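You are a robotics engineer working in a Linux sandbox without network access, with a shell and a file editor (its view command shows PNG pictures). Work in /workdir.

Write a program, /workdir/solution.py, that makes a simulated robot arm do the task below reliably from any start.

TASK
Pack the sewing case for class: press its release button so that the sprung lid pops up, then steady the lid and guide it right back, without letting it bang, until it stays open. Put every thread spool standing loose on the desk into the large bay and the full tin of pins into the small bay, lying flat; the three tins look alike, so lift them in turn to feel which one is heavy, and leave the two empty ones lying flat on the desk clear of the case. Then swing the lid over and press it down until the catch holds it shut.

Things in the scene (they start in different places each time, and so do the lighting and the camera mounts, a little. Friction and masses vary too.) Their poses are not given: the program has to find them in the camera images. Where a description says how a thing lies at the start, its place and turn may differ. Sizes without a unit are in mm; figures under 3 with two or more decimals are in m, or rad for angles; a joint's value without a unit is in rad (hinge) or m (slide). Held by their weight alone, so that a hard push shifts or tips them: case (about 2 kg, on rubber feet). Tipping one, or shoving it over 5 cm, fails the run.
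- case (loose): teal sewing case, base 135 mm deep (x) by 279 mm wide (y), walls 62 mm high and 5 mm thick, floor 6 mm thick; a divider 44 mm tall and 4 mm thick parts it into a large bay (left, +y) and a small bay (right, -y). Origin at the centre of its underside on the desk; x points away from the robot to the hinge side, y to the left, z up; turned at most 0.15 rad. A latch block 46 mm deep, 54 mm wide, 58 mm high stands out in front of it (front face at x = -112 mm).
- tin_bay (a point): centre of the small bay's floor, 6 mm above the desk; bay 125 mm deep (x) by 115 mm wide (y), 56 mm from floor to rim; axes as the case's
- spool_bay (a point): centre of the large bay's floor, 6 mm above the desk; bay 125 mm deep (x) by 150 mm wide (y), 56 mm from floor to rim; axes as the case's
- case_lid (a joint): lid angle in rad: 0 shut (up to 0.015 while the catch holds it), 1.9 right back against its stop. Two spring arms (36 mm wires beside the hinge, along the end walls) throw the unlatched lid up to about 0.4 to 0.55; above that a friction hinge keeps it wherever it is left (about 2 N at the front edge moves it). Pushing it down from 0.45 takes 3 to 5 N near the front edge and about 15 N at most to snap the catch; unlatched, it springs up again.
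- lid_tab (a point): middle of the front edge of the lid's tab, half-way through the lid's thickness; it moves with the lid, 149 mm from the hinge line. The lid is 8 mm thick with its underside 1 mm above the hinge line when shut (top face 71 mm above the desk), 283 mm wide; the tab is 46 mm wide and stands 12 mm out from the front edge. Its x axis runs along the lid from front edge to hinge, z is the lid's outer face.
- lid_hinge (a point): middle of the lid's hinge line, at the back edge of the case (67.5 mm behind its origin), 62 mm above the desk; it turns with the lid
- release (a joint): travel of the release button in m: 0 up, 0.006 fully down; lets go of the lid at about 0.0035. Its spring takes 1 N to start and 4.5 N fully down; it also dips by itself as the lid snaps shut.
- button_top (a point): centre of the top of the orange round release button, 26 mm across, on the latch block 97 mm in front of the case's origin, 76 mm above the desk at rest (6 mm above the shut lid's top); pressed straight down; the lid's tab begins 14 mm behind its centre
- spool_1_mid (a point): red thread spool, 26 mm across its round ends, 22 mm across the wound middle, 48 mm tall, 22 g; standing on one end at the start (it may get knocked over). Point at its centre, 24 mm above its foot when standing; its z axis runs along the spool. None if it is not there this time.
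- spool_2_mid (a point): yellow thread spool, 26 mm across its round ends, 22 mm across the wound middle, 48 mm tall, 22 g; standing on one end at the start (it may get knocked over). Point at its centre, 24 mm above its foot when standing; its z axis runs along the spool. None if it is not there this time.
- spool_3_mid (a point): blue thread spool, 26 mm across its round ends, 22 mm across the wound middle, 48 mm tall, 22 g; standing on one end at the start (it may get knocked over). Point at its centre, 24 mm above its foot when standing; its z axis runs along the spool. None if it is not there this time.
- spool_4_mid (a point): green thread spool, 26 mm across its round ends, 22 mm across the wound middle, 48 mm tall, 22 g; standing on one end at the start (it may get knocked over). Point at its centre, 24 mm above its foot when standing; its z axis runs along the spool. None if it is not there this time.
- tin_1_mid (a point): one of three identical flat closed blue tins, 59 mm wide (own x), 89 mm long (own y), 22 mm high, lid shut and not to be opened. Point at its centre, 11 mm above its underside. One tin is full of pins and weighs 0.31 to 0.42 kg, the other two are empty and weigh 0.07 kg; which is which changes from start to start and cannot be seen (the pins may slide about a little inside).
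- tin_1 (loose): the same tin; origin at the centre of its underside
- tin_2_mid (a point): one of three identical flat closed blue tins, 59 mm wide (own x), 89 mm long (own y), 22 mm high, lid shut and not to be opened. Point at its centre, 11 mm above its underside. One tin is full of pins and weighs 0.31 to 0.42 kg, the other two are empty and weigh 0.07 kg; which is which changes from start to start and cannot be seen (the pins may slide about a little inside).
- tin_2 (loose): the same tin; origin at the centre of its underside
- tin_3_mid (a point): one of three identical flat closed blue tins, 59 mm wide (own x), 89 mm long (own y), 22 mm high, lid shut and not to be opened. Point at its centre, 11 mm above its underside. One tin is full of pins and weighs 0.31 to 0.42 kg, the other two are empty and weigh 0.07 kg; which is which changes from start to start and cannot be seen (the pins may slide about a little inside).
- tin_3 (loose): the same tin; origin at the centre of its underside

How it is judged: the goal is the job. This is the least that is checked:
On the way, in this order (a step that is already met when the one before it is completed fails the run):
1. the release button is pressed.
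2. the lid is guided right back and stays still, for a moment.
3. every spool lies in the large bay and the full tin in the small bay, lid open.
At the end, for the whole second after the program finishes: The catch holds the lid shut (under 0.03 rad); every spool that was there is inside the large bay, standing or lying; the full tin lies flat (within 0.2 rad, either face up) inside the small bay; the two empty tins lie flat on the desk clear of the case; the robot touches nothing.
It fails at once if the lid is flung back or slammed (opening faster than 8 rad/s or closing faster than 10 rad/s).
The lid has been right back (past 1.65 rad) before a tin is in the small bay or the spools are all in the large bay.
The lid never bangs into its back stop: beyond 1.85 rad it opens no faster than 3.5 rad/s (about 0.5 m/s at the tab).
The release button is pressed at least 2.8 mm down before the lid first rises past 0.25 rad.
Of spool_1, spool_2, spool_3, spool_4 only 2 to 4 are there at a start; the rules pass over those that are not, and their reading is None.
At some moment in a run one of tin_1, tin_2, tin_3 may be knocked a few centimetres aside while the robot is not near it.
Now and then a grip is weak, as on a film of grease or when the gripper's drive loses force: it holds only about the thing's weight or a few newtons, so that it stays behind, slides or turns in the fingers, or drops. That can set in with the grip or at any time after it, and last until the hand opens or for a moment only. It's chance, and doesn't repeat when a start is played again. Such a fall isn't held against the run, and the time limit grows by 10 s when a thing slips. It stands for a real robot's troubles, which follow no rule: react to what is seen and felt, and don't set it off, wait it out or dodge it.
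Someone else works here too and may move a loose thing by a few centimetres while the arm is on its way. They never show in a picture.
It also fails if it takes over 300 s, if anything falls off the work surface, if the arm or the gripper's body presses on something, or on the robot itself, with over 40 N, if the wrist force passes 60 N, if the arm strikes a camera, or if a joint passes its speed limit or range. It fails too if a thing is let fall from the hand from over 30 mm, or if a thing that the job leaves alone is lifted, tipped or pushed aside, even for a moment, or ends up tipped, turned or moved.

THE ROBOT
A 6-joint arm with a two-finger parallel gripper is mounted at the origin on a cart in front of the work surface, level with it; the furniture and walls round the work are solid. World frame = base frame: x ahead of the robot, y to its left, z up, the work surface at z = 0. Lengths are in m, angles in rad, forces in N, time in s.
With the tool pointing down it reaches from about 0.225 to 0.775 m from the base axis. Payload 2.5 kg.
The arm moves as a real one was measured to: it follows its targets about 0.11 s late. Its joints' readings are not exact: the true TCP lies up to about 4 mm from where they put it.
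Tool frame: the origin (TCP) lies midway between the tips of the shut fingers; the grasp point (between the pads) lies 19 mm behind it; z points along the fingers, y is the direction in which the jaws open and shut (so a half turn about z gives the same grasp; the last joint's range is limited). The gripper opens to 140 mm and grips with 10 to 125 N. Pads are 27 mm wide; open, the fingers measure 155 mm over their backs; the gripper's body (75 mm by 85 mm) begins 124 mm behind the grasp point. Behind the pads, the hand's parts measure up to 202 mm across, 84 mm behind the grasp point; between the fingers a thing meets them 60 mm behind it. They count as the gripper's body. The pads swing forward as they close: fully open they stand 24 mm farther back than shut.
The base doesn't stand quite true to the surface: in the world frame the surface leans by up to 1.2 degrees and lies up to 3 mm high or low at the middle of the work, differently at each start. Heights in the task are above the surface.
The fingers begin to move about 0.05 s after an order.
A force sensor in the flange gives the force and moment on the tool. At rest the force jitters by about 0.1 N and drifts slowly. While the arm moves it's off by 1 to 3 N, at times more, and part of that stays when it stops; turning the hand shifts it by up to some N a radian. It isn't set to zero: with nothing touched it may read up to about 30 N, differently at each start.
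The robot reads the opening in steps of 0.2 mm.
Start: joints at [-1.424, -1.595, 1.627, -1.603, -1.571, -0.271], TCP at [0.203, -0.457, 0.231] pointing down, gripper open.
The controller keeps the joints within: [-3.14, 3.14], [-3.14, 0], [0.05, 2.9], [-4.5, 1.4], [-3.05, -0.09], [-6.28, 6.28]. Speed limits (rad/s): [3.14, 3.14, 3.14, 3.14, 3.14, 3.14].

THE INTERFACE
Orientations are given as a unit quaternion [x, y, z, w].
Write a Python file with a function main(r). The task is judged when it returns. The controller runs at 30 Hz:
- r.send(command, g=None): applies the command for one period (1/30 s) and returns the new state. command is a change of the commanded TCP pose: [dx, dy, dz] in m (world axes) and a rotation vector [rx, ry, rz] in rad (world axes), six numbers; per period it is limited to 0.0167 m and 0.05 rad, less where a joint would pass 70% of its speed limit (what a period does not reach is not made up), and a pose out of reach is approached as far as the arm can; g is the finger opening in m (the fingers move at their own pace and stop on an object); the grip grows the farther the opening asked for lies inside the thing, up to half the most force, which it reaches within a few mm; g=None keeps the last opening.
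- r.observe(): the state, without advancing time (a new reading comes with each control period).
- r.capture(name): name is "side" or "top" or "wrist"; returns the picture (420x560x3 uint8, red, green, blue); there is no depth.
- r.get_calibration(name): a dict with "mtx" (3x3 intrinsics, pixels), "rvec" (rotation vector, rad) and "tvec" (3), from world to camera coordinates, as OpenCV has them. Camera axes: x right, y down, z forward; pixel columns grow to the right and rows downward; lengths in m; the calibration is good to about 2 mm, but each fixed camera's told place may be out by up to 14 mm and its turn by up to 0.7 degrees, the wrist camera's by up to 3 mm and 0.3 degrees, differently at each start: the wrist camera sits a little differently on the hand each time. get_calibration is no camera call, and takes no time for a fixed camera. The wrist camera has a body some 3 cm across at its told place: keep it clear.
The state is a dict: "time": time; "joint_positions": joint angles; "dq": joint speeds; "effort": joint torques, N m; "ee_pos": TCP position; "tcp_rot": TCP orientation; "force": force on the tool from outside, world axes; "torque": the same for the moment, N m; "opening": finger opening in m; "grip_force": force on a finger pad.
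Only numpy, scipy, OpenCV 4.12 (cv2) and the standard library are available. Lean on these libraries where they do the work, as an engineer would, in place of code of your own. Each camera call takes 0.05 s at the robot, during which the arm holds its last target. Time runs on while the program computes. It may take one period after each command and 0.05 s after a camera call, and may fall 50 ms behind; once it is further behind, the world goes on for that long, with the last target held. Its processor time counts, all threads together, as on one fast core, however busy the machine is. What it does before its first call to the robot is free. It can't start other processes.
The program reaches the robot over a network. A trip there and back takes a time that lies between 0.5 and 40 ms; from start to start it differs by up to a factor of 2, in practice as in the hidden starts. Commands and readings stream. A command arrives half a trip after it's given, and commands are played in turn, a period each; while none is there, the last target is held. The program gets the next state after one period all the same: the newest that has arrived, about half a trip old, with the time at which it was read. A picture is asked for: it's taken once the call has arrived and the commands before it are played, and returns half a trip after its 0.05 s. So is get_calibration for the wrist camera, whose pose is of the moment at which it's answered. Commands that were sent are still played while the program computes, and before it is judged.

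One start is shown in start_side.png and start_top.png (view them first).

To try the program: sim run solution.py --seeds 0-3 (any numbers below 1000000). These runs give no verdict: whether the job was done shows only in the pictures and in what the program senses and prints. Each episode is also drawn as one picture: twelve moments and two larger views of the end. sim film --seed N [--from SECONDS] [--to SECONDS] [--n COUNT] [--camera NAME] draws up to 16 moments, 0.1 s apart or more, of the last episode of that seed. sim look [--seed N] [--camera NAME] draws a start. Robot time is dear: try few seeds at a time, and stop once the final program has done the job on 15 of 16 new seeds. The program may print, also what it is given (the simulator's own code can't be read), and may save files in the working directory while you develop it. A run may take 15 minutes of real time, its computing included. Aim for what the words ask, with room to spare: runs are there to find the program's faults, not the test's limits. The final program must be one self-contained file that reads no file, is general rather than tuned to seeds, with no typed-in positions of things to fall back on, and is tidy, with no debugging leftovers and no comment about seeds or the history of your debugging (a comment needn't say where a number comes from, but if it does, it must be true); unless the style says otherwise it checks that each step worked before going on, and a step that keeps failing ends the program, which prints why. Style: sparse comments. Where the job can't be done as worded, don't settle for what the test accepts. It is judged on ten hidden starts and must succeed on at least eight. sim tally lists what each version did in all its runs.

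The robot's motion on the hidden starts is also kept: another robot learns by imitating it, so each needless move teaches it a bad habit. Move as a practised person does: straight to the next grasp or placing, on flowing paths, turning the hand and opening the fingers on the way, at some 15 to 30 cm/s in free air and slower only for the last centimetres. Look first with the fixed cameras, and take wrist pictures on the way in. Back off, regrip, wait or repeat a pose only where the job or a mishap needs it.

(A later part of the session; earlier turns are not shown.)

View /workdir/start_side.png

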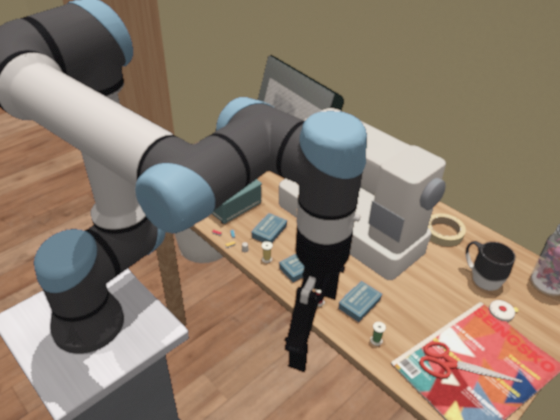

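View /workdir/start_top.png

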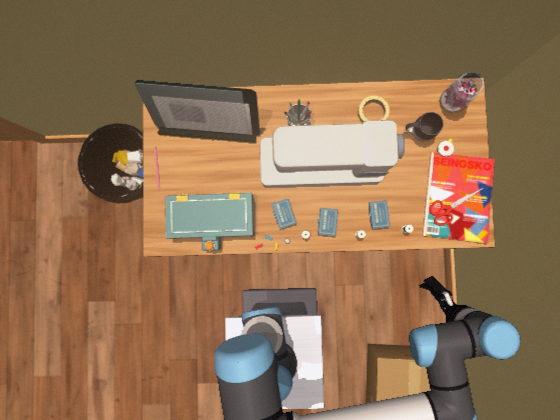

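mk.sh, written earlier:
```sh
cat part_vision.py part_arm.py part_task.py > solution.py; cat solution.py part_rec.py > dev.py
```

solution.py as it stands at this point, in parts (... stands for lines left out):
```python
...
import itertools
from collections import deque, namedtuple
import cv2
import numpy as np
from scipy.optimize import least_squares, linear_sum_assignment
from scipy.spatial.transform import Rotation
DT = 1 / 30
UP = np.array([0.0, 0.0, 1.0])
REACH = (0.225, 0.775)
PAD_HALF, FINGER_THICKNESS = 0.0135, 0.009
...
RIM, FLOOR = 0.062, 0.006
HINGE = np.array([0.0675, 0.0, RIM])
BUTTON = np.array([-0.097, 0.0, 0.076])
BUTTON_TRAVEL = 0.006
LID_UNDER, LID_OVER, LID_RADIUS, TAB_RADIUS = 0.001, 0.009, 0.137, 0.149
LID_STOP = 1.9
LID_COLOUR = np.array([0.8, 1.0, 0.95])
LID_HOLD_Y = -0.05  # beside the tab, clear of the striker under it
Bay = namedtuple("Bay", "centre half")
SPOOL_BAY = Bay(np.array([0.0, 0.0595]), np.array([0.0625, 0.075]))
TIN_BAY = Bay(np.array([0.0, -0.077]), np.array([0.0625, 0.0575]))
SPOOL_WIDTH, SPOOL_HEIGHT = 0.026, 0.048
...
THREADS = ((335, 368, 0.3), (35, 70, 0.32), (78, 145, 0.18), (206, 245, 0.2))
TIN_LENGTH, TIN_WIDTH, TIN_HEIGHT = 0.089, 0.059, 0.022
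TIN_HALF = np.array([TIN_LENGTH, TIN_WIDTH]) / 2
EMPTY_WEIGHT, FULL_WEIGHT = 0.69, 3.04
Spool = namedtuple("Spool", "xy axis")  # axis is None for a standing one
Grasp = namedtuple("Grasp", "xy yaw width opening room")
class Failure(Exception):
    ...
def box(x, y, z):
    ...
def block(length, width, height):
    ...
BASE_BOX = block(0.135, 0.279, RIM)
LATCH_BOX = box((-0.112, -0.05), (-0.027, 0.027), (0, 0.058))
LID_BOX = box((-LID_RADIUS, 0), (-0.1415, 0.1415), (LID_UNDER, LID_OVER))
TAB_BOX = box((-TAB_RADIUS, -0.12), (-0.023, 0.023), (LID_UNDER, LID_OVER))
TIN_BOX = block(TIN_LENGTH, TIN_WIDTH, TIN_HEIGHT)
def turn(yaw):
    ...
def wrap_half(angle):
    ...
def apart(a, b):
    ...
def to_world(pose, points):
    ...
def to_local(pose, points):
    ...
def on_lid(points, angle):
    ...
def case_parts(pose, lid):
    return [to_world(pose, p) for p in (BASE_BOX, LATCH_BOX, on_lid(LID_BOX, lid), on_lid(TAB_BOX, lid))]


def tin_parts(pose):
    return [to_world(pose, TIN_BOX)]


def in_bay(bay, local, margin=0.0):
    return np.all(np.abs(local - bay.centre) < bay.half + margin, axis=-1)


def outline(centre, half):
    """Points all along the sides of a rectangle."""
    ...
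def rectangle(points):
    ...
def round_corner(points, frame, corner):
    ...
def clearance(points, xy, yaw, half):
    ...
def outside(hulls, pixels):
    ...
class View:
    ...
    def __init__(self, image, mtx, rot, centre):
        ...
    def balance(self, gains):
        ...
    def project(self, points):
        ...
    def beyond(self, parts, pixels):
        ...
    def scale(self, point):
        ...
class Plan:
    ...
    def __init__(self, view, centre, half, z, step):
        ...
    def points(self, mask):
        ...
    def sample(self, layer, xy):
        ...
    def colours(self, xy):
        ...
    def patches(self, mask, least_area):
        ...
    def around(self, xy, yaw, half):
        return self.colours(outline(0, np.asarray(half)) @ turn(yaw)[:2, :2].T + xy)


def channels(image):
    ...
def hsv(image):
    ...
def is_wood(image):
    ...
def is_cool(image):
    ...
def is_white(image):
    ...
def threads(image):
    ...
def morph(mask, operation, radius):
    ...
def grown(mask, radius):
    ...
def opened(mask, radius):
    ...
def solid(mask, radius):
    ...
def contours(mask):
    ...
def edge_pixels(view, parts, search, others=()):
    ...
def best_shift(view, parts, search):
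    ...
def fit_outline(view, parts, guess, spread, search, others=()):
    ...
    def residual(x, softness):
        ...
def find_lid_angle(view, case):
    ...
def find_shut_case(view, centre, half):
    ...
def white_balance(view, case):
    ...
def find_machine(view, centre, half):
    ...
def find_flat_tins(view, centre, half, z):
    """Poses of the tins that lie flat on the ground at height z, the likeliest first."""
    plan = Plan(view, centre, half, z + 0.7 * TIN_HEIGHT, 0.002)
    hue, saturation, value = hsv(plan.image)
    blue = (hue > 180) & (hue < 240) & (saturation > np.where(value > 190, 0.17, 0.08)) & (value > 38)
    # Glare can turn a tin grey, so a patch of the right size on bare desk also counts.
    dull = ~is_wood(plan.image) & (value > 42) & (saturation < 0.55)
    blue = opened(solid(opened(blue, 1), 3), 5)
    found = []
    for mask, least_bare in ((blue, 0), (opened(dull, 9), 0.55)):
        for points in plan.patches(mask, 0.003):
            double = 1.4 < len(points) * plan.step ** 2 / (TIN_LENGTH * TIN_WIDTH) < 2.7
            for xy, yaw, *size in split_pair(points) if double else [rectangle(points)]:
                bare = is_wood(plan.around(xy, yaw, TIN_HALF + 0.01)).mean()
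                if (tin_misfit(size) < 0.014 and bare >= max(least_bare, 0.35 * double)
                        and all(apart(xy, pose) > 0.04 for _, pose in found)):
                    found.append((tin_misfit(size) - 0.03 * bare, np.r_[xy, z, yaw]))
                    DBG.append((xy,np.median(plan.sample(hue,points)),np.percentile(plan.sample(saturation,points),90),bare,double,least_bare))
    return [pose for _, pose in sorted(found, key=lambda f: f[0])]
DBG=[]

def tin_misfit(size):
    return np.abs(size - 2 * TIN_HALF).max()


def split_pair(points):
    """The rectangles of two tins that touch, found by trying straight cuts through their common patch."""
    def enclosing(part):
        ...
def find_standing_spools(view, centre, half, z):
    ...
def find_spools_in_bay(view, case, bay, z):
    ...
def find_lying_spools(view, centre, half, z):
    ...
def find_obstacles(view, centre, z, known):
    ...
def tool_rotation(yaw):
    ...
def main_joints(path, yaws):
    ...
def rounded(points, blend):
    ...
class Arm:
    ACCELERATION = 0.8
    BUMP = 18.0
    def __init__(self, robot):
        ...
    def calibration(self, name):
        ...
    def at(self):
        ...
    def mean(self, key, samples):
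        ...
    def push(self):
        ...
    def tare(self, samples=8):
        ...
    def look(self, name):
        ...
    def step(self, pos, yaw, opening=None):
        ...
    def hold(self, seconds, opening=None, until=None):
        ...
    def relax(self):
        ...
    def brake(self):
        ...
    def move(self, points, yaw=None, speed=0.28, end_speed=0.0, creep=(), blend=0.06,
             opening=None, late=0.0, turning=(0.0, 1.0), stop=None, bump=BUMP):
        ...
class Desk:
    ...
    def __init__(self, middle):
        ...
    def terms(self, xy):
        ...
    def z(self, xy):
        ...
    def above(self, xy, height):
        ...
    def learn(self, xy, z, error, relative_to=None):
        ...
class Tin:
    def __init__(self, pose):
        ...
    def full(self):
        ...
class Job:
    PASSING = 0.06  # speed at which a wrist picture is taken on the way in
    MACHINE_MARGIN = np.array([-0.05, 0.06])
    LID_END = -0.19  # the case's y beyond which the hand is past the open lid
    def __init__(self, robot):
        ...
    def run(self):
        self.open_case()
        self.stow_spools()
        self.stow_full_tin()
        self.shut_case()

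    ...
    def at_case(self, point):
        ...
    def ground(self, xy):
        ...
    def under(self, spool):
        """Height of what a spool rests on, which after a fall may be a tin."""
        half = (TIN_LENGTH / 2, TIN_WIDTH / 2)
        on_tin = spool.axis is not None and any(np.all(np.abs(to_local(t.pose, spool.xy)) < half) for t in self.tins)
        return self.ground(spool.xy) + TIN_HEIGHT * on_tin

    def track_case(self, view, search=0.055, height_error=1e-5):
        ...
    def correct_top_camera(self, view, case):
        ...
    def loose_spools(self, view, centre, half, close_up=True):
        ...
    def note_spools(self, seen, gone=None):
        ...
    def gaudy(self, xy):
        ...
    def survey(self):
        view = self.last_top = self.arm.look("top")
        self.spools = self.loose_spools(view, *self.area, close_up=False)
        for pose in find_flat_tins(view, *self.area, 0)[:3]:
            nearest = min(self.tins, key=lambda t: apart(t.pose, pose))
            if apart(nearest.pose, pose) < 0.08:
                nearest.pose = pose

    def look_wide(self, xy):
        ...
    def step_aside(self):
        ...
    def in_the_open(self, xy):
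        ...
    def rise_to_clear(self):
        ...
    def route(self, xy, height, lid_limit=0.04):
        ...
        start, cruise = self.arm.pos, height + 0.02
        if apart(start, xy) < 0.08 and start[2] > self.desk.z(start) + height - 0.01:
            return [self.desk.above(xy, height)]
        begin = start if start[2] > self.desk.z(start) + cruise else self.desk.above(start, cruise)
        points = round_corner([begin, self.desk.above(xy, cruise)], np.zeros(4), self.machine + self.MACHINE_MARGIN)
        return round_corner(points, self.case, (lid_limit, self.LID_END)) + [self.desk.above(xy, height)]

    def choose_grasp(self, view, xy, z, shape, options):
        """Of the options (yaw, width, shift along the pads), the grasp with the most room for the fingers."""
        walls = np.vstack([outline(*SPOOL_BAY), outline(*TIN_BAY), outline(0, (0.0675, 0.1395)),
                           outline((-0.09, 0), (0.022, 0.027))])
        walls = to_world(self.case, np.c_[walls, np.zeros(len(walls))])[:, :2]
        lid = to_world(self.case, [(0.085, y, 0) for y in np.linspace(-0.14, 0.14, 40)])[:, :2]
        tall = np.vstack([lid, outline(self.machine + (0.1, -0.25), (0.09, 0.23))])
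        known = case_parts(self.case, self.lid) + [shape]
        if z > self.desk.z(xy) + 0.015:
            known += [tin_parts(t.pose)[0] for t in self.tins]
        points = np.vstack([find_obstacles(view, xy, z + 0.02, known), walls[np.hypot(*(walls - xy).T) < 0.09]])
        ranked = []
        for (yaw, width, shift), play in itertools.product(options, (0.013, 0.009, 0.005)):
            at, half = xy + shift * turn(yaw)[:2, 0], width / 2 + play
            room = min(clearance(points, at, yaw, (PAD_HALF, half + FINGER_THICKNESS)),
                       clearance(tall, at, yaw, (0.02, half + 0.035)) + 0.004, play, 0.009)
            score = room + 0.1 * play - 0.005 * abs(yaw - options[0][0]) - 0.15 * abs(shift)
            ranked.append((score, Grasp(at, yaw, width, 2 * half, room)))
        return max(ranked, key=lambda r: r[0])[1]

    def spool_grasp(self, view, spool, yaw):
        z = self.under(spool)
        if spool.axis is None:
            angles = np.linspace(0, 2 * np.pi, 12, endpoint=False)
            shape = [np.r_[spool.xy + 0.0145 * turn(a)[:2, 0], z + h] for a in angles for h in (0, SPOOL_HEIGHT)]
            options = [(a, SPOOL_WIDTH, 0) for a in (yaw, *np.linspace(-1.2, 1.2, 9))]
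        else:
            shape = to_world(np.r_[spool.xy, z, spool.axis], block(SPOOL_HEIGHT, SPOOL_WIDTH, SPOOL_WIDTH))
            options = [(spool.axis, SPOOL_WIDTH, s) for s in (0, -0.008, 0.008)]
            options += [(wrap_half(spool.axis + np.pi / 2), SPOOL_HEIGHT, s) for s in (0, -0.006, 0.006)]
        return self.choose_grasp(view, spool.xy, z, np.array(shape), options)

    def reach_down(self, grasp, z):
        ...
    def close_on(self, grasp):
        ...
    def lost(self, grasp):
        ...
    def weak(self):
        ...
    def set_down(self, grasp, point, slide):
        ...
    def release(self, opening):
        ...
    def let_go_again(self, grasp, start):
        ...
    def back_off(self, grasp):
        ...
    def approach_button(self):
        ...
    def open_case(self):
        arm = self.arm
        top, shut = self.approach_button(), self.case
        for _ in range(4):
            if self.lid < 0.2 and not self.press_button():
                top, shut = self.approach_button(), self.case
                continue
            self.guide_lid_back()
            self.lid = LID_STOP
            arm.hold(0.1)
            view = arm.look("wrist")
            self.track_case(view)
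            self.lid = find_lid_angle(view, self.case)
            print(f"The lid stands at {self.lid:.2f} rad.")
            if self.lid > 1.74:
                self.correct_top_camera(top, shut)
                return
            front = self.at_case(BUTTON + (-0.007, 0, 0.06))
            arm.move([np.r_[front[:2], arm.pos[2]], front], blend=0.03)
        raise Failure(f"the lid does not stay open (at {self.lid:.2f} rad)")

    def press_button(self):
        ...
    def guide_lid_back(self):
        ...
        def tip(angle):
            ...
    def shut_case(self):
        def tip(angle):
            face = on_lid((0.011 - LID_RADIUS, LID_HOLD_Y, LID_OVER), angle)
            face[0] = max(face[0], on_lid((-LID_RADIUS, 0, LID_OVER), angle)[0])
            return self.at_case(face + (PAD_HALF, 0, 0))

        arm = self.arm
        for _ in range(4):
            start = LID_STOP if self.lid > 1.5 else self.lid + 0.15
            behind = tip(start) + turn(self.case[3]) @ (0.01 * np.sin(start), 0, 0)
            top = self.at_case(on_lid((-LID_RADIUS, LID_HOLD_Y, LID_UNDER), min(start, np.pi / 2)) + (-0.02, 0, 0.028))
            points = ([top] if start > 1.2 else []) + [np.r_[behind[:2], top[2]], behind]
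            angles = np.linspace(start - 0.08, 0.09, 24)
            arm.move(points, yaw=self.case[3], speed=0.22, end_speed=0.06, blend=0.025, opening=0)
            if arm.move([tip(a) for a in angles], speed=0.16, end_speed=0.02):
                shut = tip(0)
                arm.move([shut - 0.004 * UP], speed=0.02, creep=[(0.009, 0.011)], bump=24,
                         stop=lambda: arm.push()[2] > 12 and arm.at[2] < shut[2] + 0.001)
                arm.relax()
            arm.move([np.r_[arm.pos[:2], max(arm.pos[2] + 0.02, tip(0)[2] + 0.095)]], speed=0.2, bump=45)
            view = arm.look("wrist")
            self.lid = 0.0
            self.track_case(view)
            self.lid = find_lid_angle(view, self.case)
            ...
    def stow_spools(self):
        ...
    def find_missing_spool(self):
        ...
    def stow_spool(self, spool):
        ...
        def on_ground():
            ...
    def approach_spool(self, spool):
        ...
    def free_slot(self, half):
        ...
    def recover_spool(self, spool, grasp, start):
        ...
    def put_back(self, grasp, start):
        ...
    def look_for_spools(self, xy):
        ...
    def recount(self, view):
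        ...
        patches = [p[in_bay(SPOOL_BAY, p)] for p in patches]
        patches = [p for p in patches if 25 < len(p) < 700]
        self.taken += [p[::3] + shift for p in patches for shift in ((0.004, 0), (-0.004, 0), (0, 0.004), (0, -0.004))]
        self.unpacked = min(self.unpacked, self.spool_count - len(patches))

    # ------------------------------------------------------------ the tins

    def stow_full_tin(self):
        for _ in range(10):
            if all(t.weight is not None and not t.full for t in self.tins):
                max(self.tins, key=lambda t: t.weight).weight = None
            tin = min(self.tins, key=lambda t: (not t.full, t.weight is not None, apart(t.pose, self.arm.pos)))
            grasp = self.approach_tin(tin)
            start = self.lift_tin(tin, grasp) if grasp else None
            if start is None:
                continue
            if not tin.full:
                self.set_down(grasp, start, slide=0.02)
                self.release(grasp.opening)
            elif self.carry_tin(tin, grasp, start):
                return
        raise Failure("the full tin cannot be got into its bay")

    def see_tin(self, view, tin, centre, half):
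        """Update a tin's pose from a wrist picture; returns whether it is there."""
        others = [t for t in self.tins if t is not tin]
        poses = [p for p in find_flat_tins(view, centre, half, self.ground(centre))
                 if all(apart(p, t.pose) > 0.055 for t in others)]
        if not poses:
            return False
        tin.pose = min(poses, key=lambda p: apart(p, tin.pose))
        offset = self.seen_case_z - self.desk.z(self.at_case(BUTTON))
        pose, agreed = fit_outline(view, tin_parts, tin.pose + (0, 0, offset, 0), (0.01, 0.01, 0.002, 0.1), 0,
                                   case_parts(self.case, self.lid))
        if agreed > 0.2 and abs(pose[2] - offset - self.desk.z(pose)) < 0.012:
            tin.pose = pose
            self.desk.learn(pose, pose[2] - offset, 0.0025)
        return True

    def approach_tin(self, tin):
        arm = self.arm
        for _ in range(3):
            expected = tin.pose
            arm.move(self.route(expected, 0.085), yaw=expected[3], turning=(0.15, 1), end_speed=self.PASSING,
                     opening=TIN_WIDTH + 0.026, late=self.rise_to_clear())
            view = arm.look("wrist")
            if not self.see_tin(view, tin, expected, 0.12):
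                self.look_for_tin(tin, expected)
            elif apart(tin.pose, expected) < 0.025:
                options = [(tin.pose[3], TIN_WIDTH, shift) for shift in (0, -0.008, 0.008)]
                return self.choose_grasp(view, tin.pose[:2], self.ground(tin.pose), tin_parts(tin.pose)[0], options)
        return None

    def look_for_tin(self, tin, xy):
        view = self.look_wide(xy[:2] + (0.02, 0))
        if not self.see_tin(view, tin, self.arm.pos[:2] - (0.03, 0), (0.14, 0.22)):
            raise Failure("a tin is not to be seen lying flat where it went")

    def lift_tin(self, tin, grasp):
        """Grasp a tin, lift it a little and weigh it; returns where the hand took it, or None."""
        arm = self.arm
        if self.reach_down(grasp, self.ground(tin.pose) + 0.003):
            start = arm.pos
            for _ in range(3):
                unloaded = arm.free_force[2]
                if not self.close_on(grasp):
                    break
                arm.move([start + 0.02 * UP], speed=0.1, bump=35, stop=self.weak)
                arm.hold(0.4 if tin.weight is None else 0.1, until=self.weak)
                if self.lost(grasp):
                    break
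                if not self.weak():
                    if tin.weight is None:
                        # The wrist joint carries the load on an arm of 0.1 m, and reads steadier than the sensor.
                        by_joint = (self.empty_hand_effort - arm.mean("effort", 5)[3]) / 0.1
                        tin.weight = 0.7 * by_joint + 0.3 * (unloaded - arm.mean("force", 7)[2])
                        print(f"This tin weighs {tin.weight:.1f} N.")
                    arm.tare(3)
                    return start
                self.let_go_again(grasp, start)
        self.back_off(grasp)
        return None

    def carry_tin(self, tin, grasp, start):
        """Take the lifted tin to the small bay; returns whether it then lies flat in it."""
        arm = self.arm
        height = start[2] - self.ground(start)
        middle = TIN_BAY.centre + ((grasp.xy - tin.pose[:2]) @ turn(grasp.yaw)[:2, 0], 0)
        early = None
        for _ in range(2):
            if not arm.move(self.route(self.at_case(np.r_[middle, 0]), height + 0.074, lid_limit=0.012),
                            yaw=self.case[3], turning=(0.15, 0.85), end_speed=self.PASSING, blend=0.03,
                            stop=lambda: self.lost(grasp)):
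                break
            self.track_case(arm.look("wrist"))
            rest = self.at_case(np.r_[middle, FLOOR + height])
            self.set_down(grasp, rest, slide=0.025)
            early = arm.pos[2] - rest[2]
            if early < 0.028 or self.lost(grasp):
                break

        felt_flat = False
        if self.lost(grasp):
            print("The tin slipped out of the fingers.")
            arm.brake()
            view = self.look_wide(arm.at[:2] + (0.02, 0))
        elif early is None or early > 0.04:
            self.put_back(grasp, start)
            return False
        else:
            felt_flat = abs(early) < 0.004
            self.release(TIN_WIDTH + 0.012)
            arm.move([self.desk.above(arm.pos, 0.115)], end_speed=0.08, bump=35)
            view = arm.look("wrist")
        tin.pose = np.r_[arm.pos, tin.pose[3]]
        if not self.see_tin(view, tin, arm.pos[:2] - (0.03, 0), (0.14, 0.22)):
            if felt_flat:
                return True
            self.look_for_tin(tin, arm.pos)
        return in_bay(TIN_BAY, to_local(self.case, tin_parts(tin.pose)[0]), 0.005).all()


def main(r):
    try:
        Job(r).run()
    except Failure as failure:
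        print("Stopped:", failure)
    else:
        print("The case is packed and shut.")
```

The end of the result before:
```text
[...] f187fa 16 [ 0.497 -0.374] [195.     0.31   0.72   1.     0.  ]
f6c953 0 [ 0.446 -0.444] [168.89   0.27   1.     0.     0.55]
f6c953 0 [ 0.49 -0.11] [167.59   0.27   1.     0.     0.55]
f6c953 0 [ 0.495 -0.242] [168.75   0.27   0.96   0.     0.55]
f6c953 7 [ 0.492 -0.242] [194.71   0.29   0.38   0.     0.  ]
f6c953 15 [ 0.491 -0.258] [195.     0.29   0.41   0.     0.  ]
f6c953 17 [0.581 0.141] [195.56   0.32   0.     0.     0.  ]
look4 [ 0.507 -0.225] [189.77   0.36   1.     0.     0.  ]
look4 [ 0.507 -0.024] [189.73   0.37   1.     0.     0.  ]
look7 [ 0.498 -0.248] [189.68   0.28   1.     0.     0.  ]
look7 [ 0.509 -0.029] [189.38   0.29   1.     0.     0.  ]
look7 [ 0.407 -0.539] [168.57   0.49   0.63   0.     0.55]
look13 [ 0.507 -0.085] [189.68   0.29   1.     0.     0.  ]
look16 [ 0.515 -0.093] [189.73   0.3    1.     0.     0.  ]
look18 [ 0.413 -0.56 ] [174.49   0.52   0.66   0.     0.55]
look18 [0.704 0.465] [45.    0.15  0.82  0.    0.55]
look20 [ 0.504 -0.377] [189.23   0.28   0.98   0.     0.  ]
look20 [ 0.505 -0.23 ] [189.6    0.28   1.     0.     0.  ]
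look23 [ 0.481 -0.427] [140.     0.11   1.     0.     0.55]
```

```bash
cd /workdir; python3 - <<'E'
s=open('part_vision.py').read()
a=s.index("    for mask, least_bare in"); b=s.index("def tin_misfit")
s=s[:a]+'''    for mask, least_bare in ((blue, {1: 0, 2: 0.55}), (opened(dull, 9), {1: 0.75, 2: 0.6})):
        for points in plan.patches(mask, 0.003):
            double = 1.4 < len(points) * plan.step ** 2 / (TIN_LENGTH * TIN_WIDTH) < 2.7
            shapes = split_pair(points) if double else [rectangle(points)]
            misfit = max(tin_misfit(shape[2:]) for shape in shapes)
            bare = min(is_wood(plan.around(*shape[:2], TIN_HALF + 0.01)).mean() for shape in shapes)
            if misfit < 0.014 and bare >= least_bare[len(shapes)]:
                found += [(misfit - 0.03 * bare, np.r_[xy, z, yaw]) for xy, yaw, *_ in shapes
                          if all(apart(xy, pose) > 0.04 for _, pose in found)]
    return [pose for _, pose in sorted(found, key=lambda f: f[0])]


'''+s[b:]
s=s.replace('''def in_bay(''','''def footprint(pose, centre, half):
    """Points along a rectangle that is given in the frame of a pose."""
    return outline(centre, np.asarray(half)) @ turn(pose[3])[:2, :2].T + pose[:2]


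def in_bay(''')
s=s.replace("return self.colours(outline(0, np.asarray(half)) @ turn(yaw)[:2, :2].T + xy)","return self.colours(footprint(np.r_[xy, 0, yaw], 0, half))")
open('part_vision.py','w').write(s)

s=open('part_task.py').read()
def rep(a,b):
    global s
    assert s.count(a)==1,a
    s=s.replace(a,b)
rep('''        half = (TIN_LENGTH / 2, TIN_WIDTH / 2)
        on_tin = spool.axis is not None and any(np.all(np.abs(to_local(t.pose, spool.xy)) < half) for t in self.tins)
        return self.ground(spool.xy) + TIN_HEIGHT * on_tin
''','''        on_tin = any(np.all(np.abs(to_local(t.pose, spool.xy)) < TIN_HALF) for t in self.tins)
        return self.ground(spool.xy) + TIN_HEIGHT * (on_tin and spool.axis is not None)
''')
rep('''        for pose in find_flat_tins(view, *self.area, 0)[:3]:
            nearest = min(self.tins, key=lambda t: apart(t.pose, pose))
            if apart(nearest.pose, pose) < 0.08:
                nearest.pose = pose
''','''        poses = find_flat_tins(view, *self.area, 0)[:3]
        shifts = np.array([[apart(t.pose, pose) for pose in poses] for t in self.tins])
        for i, j in zip(*linear_sum_assignment(np.minimum(shifts, 0.1))):
            if shifts[i, j] < 0.1:
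                self.tins[i].pose = poses[j]
''')
a=s.index("    def choose_grasp"); b=s.index("    def spool_grasp")
s=s[:a]+'''    def walls(self):
        shapes = SPOOL_BAY, TIN_BAY, (0, (0.0675, 0.1395)), ((-0.09, 0), (0.022, 0.027))
        return np.vstack([footprint(self.case, *shape) for shape in shapes])

    def obstacles(self, view, xy, z, shape):
        """Points of what is in the fingers' way round a thing of the given shape that rests at height z."""
        known = case_parts(self.case, self.lid) + [shape]
        if z > self.desk.z(xy) + 0.015:
            known += [tin_parts(t.pose)[0] for t in self.tins]
        walls = self.walls()
        return np.vstack([find_obstacles(view, xy, z + 0.02, known), walls[np.hypot(*(walls - xy).T) < 0.13]])

    def choose_grasp(self, obstacles, xy, options):
        """Of the options (yaw, width, shift along the pads), the grasp with the most room for the fingers."""
        tall = np.vstack([footprint(self.case, (0.085, 0), (0, 0.14)),
                          outline(self.machine + (0.1, -0.25), (0.09, 0.23))])
        tall = tall[np.hypot(*(tall - xy).T) < 0.14]
        ranked = []
        for (yaw, width, shift), play in itertools.product(options, (0.013, 0.009, 0.005)):
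            at, half = xy + shift * turn(yaw)[:2, 0], width / 2 + play
            room = min(clearance(obstacles, at, yaw, (PAD_HALF, half + FINGER_THICKNESS)),
                       clearance(tall, at, yaw, (0.02, half + 0.035)) + 0.004, play, 0.009)
            score = room + 0.1 * play - 0.005 * abs(yaw - options[0][0]) - 0.15 * abs(shift)
            ranked.append((score, Grasp(at, yaw, width, 2 * half, room)))
        return max(ranked, key=lambda r: r[0])[1]

'''+s[b:]
rep("return self.choose_grasp(view, spool.xy, z, np.array(shape), options)","return self.choose_grasp(self.obstacles(view, spool.xy, z, np.array(shape)), spool.xy, options)")
a=s.index("    def stow_full_tin"); b=s.index("    def lift_tin")
s=s[:a]+'''    def stow_full_tin(self):
        for _ in range(12):
            if all(t.weight is not None and not t.full for t in self.tins):
                max(self.tins, key=lambda t: t.weight).weight = None
            tin = min(self.tins, key=lambda t: (not t.full, t.weight is not None, apart(t.pose, self.arm.pos)))
            obstacles = self.approach_tin(tin)
            grasp = self.tin_grasp(tin, obstacles)
            if (grasp.room < 0.002 or self.touches_case(tin)) and self.make_room(tin, obstacles):
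                continue
            start = self.lift_tin(tin, grasp)
            if start is None:
                continue
            if not tin.full:
                self.set_down(grasp, start, slide=0.02)
                self.release(grasp.opening)
            elif self.carry_tin(tin, grasp, start):
                return
        raise Failure("the full tin cannot be got into its bay")

    def clear_the_case(self):
        """Move away any empty tin that has been knocked against the case."""
        for _ in range(4):
            tin = next((t for t in self.tins if self.touches_case(t)), None)
            if tin is None:
                return
            obstacles = self.approach_tin(tin)
            if self.touches_case(tin):
                self.make_room(tin, obstacles)
        raise Failure("an empty tin cannot be got clear of the case")

    def touches_case(self, tin):
        gap = clearance(self.walls(), tin.pose[:2], tin.pose[3], TIN_HALF)
        return gap < 0.01 and not in_bay(TIN_BAY, to_local(self.case, tin.pose))

    def neighbours(self, tin):
        return np.vstack([footprint(t.pose, 0, TIN_HALF) for t in self.tins if t is not tin])

    def fit_tin(self, view, tin, guess, least_outline):
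        """Refine a tin's pose by its outline; returns whether enough of that was seen."""
        offset = self.seen_case_z - self.desk.z(self.at_case(BUTTON))
        others = case_parts(self.case, self.lid) + [tin_parts(t.pose)[0] for t in self.tins if t is not tin]
        guess = np.r_[guess[:2], self.ground(guess) + offset, guess[3]]
        pose, agreed = fit_outline(view, tin_parts, guess, (0.01, 0.01, 0.002, 0.1), 0, others)
        if agreed < least_outline or abs(pose[2] - offset - self.desk.z(pose)) > 0.012:
            return False
        tin.pose = pose
        if agreed > 0.2:
            self.desk.learn(pose, pose[2] - offset, 0.0025)
        return True

    def see_tin(self, view, tin, centre, half):
        """Update a tin's pose from a wrist picture; returns whether it is there."""
        merged = clearance(self.neighbours(tin), tin.pose[:2], tin.pose[3], TIN_HALF) < 0.015
        if merged and self.fit_tin(view, tin, tin.pose, 0.13):
            return True
        poses = [p for p in find_flat_tins(view, centre, half, self.ground(centre))
                 if all(apart(p, t.pose) > 0.045 for t in self.tins if t is not tin)]
        if poses:
            tin.pose = min(poses, key=lambda p: apart(p, tin.pose))
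            self.fit_tin(view, tin, tin.pose, 0.2)
        return bool(poses)

    def approach_tin(self, tin):
        """Move above a tin and look at it; returns the obstacles round it."""
        arm = self.arm
        for _ in range(5):
            expected = tin.pose
            arm.move(self.route(expected, 0.085), yaw=expected[3], turning=(0.15, 1), end_speed=self.PASSING,
                     opening=TIN_WIDTH + 0.026, late=self.rise_to_clear())
            view = arm.look("wrist")
            if not self.see_tin(view, tin, expected, 0.12):
                self.look_for_tin(tin, expected)
            elif apart(tin.pose, expected) < 0.025:
                seen = self.obstacles(view, tin.pose[:2], self.ground(tin.pose), tin_parts(tin.pose)[0])
                return np.vstack([seen, self.neighbours(tin)])
        raise Failure("a tin is not to be seen lying flat where it went")

    def look_for_tin(self, tin, xy):
        view = self.look_wide(xy[:2] + (0.02, 0))
        if not self.see_tin(view, tin, self.arm.pos[:2] - (0.03, 0), (0.14, 0.22)):
            self.step_aside()

    def tin_grasp(self, tin, obstacles, awkward=False):
        yaw = tin.pose[3]
        options = [(yaw, TIN_WIDTH, shift) for shift in (0, -0.008, 0.008)]
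        if awkward:
            options += [(yaw, TIN_WIDTH, side * shift) for shift in (0.016, 0.024, 0.032, 0.04) for side in (-1, 1)]
            options += [(wrap_half(yaw + np.pi / 2), TIN_LENGTH, shift) for shift in (0, -0.01, 0.01)]
        return self.choose_grasp(obstacles, tin.pose[:2], options)

    def make_room(self, tin, obstacles):
        """Take a hemmed-in tin as best it can be taken and move it into the open; False if that is no help."""
        def room(shift):
            xy, yaw = tin.pose[:2], tin.pose[3]
            on_the_way = clearance(obstacles, xy + 0.4 * shift, yaw, TIN_HALF) + 0.006
            there = clearance(obstacles, xy + shift, yaw, TIN_HALF + (0.004, 0.013 + FINGER_THICKNESS))
            return min(on_the_way, there, 0.008) - 0.05 * np.linalg.norm(shift)

        arm = self.arm
        grasp = self.tin_grasp(tin, obstacles, awkward=True)
        shift = max((length * turn(a)[:2, 0] for length in (0.025, 0.04, 0.055)
                     for a in np.linspace(0.45, 1.55, 12) * np.pi + tin.pose[3]), key=room)
        if grasp.room < -0.002 or room(shift) < -0.01 or in_bay(TIN_BAY, to_local(self.case, tin.pose)):
            return False
        print("The tin is hemmed in; moving it into the open.")
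        if not (self.reach_down(grasp, self.tin_height(tin, grasp)) and self.close_on(grasp)):
            self.back_off(grasp)
            return True
        start = arm.pos
        end = self.desk.above(start[:2] + shift, start[2] - self.desk.z(start))
        arm.move([start + 0.014 * UP, end + 0.014 * UP], speed=0.1, blend=0.01, bump=14)
        self.set_down(grasp, end, slide=0.005)
        tin.pose = tin.pose + np.r_[(arm.pos - start)[:2], 0, 0]
        self.release(grasp.opening)
        return True

    def tin_height(self, tin, grasp):
        """The hand's height for a grasp; the wider the fingers stand, the higher their tips."""
        return self.ground(tin.pose) + 0.0073 - 0.024 * (grasp.width / 0.14) ** 2

'''+s[b:]
rep("if self.reach_down(grasp, self.ground(tin.pose) + 0.003):","if self.reach_down(grasp, self.tin_height(tin, grasp)):")
rep("        self.stow_full_tin()\n","        self.stow_full_tin()\n        self.clear_the_case()\n")
rep('''            self.look_for_tin(tin, arm.pos)
''','''            self.look_for_tin(tin, arm.pos)
            self.approach_tin(tin)
''')
rep('''            view = arm.look("wrist")
        tin.pose = np.r_[arm.pos, tin.pose[3]]
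''','''            view = arm.look("wrist")
        tin.pose = np.r_[arm.pos, self.case[3]]
        nearest = min((t for t in self.tins if t is not tin), key=lambda t: apart(t.pose, self.case))
        self.see_tin(view, nearest, nearest.pose, 0.11)
''')
open('part_task.py','w').write(s)
E
sh mk.sh; awk 'length>120' solution.py; sed -n '/def carry_tin/,$p' part_task.py
```

```text
    def carry_tin(self, tin, grasp, start):
        """Take the lifted tin to the small bay; returns whether it then lies flat in it."""
        arm = self.arm
        height = start[2] - self.ground(start)
        middle = TIN_BAY.centre + ((grasp.xy - tin.pose[:2]) @ turn(grasp.yaw)[:2, 0], 0)
        early = None
        for _ in range(2):
            if not arm.move(self.route(self.at_case(np.r_[middle, 0]), height + 0.074, lid_limit=0.012),
                            yaw=self.case[3], turning=(0.15, 0.85), end_speed=self.PASSING, blend=0.03,
                            stop=lambda: self.lost(grasp)):
                break
            self.track_case(arm.look("wrist"))
            rest = self.at_case(np.r_[middle, FLOOR + height])
            self.set_down(grasp, rest, slide=0.025)
            early = arm.pos[2] - rest[2]
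            if early < 0.028 or self.lost(grasp):
                break

        felt_flat = False
        if self.lost(grasp):
            print("The tin slipped out of the fingers.")
            arm.brake()
            view = self.look_wide(arm.at[:2] + (0.02, 0))
        elif early is None or early > 0.04:
            self.put_back(grasp, start)
            return False
        else:
            felt_flat = abs(early) < 0.004
            self.release(TIN_WIDTH + 0.012)
            arm.move([self.desk.above(arm.pos, 0.115)], end_speed=0.08, bump=35)
            view = arm.look("wrist")
        tin.pose = np.r_[arm.pos, self.case[3]]
        nearest = min((t for t in self.tins if t is not tin), key=lambda t: apart(t.pose, self.case))
        self.see_tin(view, nearest, nearest.pose, 0.11)
        if not self.see_tin(view, tin, arm.pos[:2] - (0.03, 0), (0.14, 0.22)):
            if felt_flat:
                return True
            self.look_for_tin(tin, arm.pos)
            self.approach_tin(tin)
        return in_bay(TIN_BAY, to_local(self.case, tin_parts(tin.pose)[0]), 0.005).all()


def main(r):
    try:
        Job(r).run()
    except Failure as failure:
        print("Stopped:", failure)
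    else:
        print("The case is packed and shut.")
```

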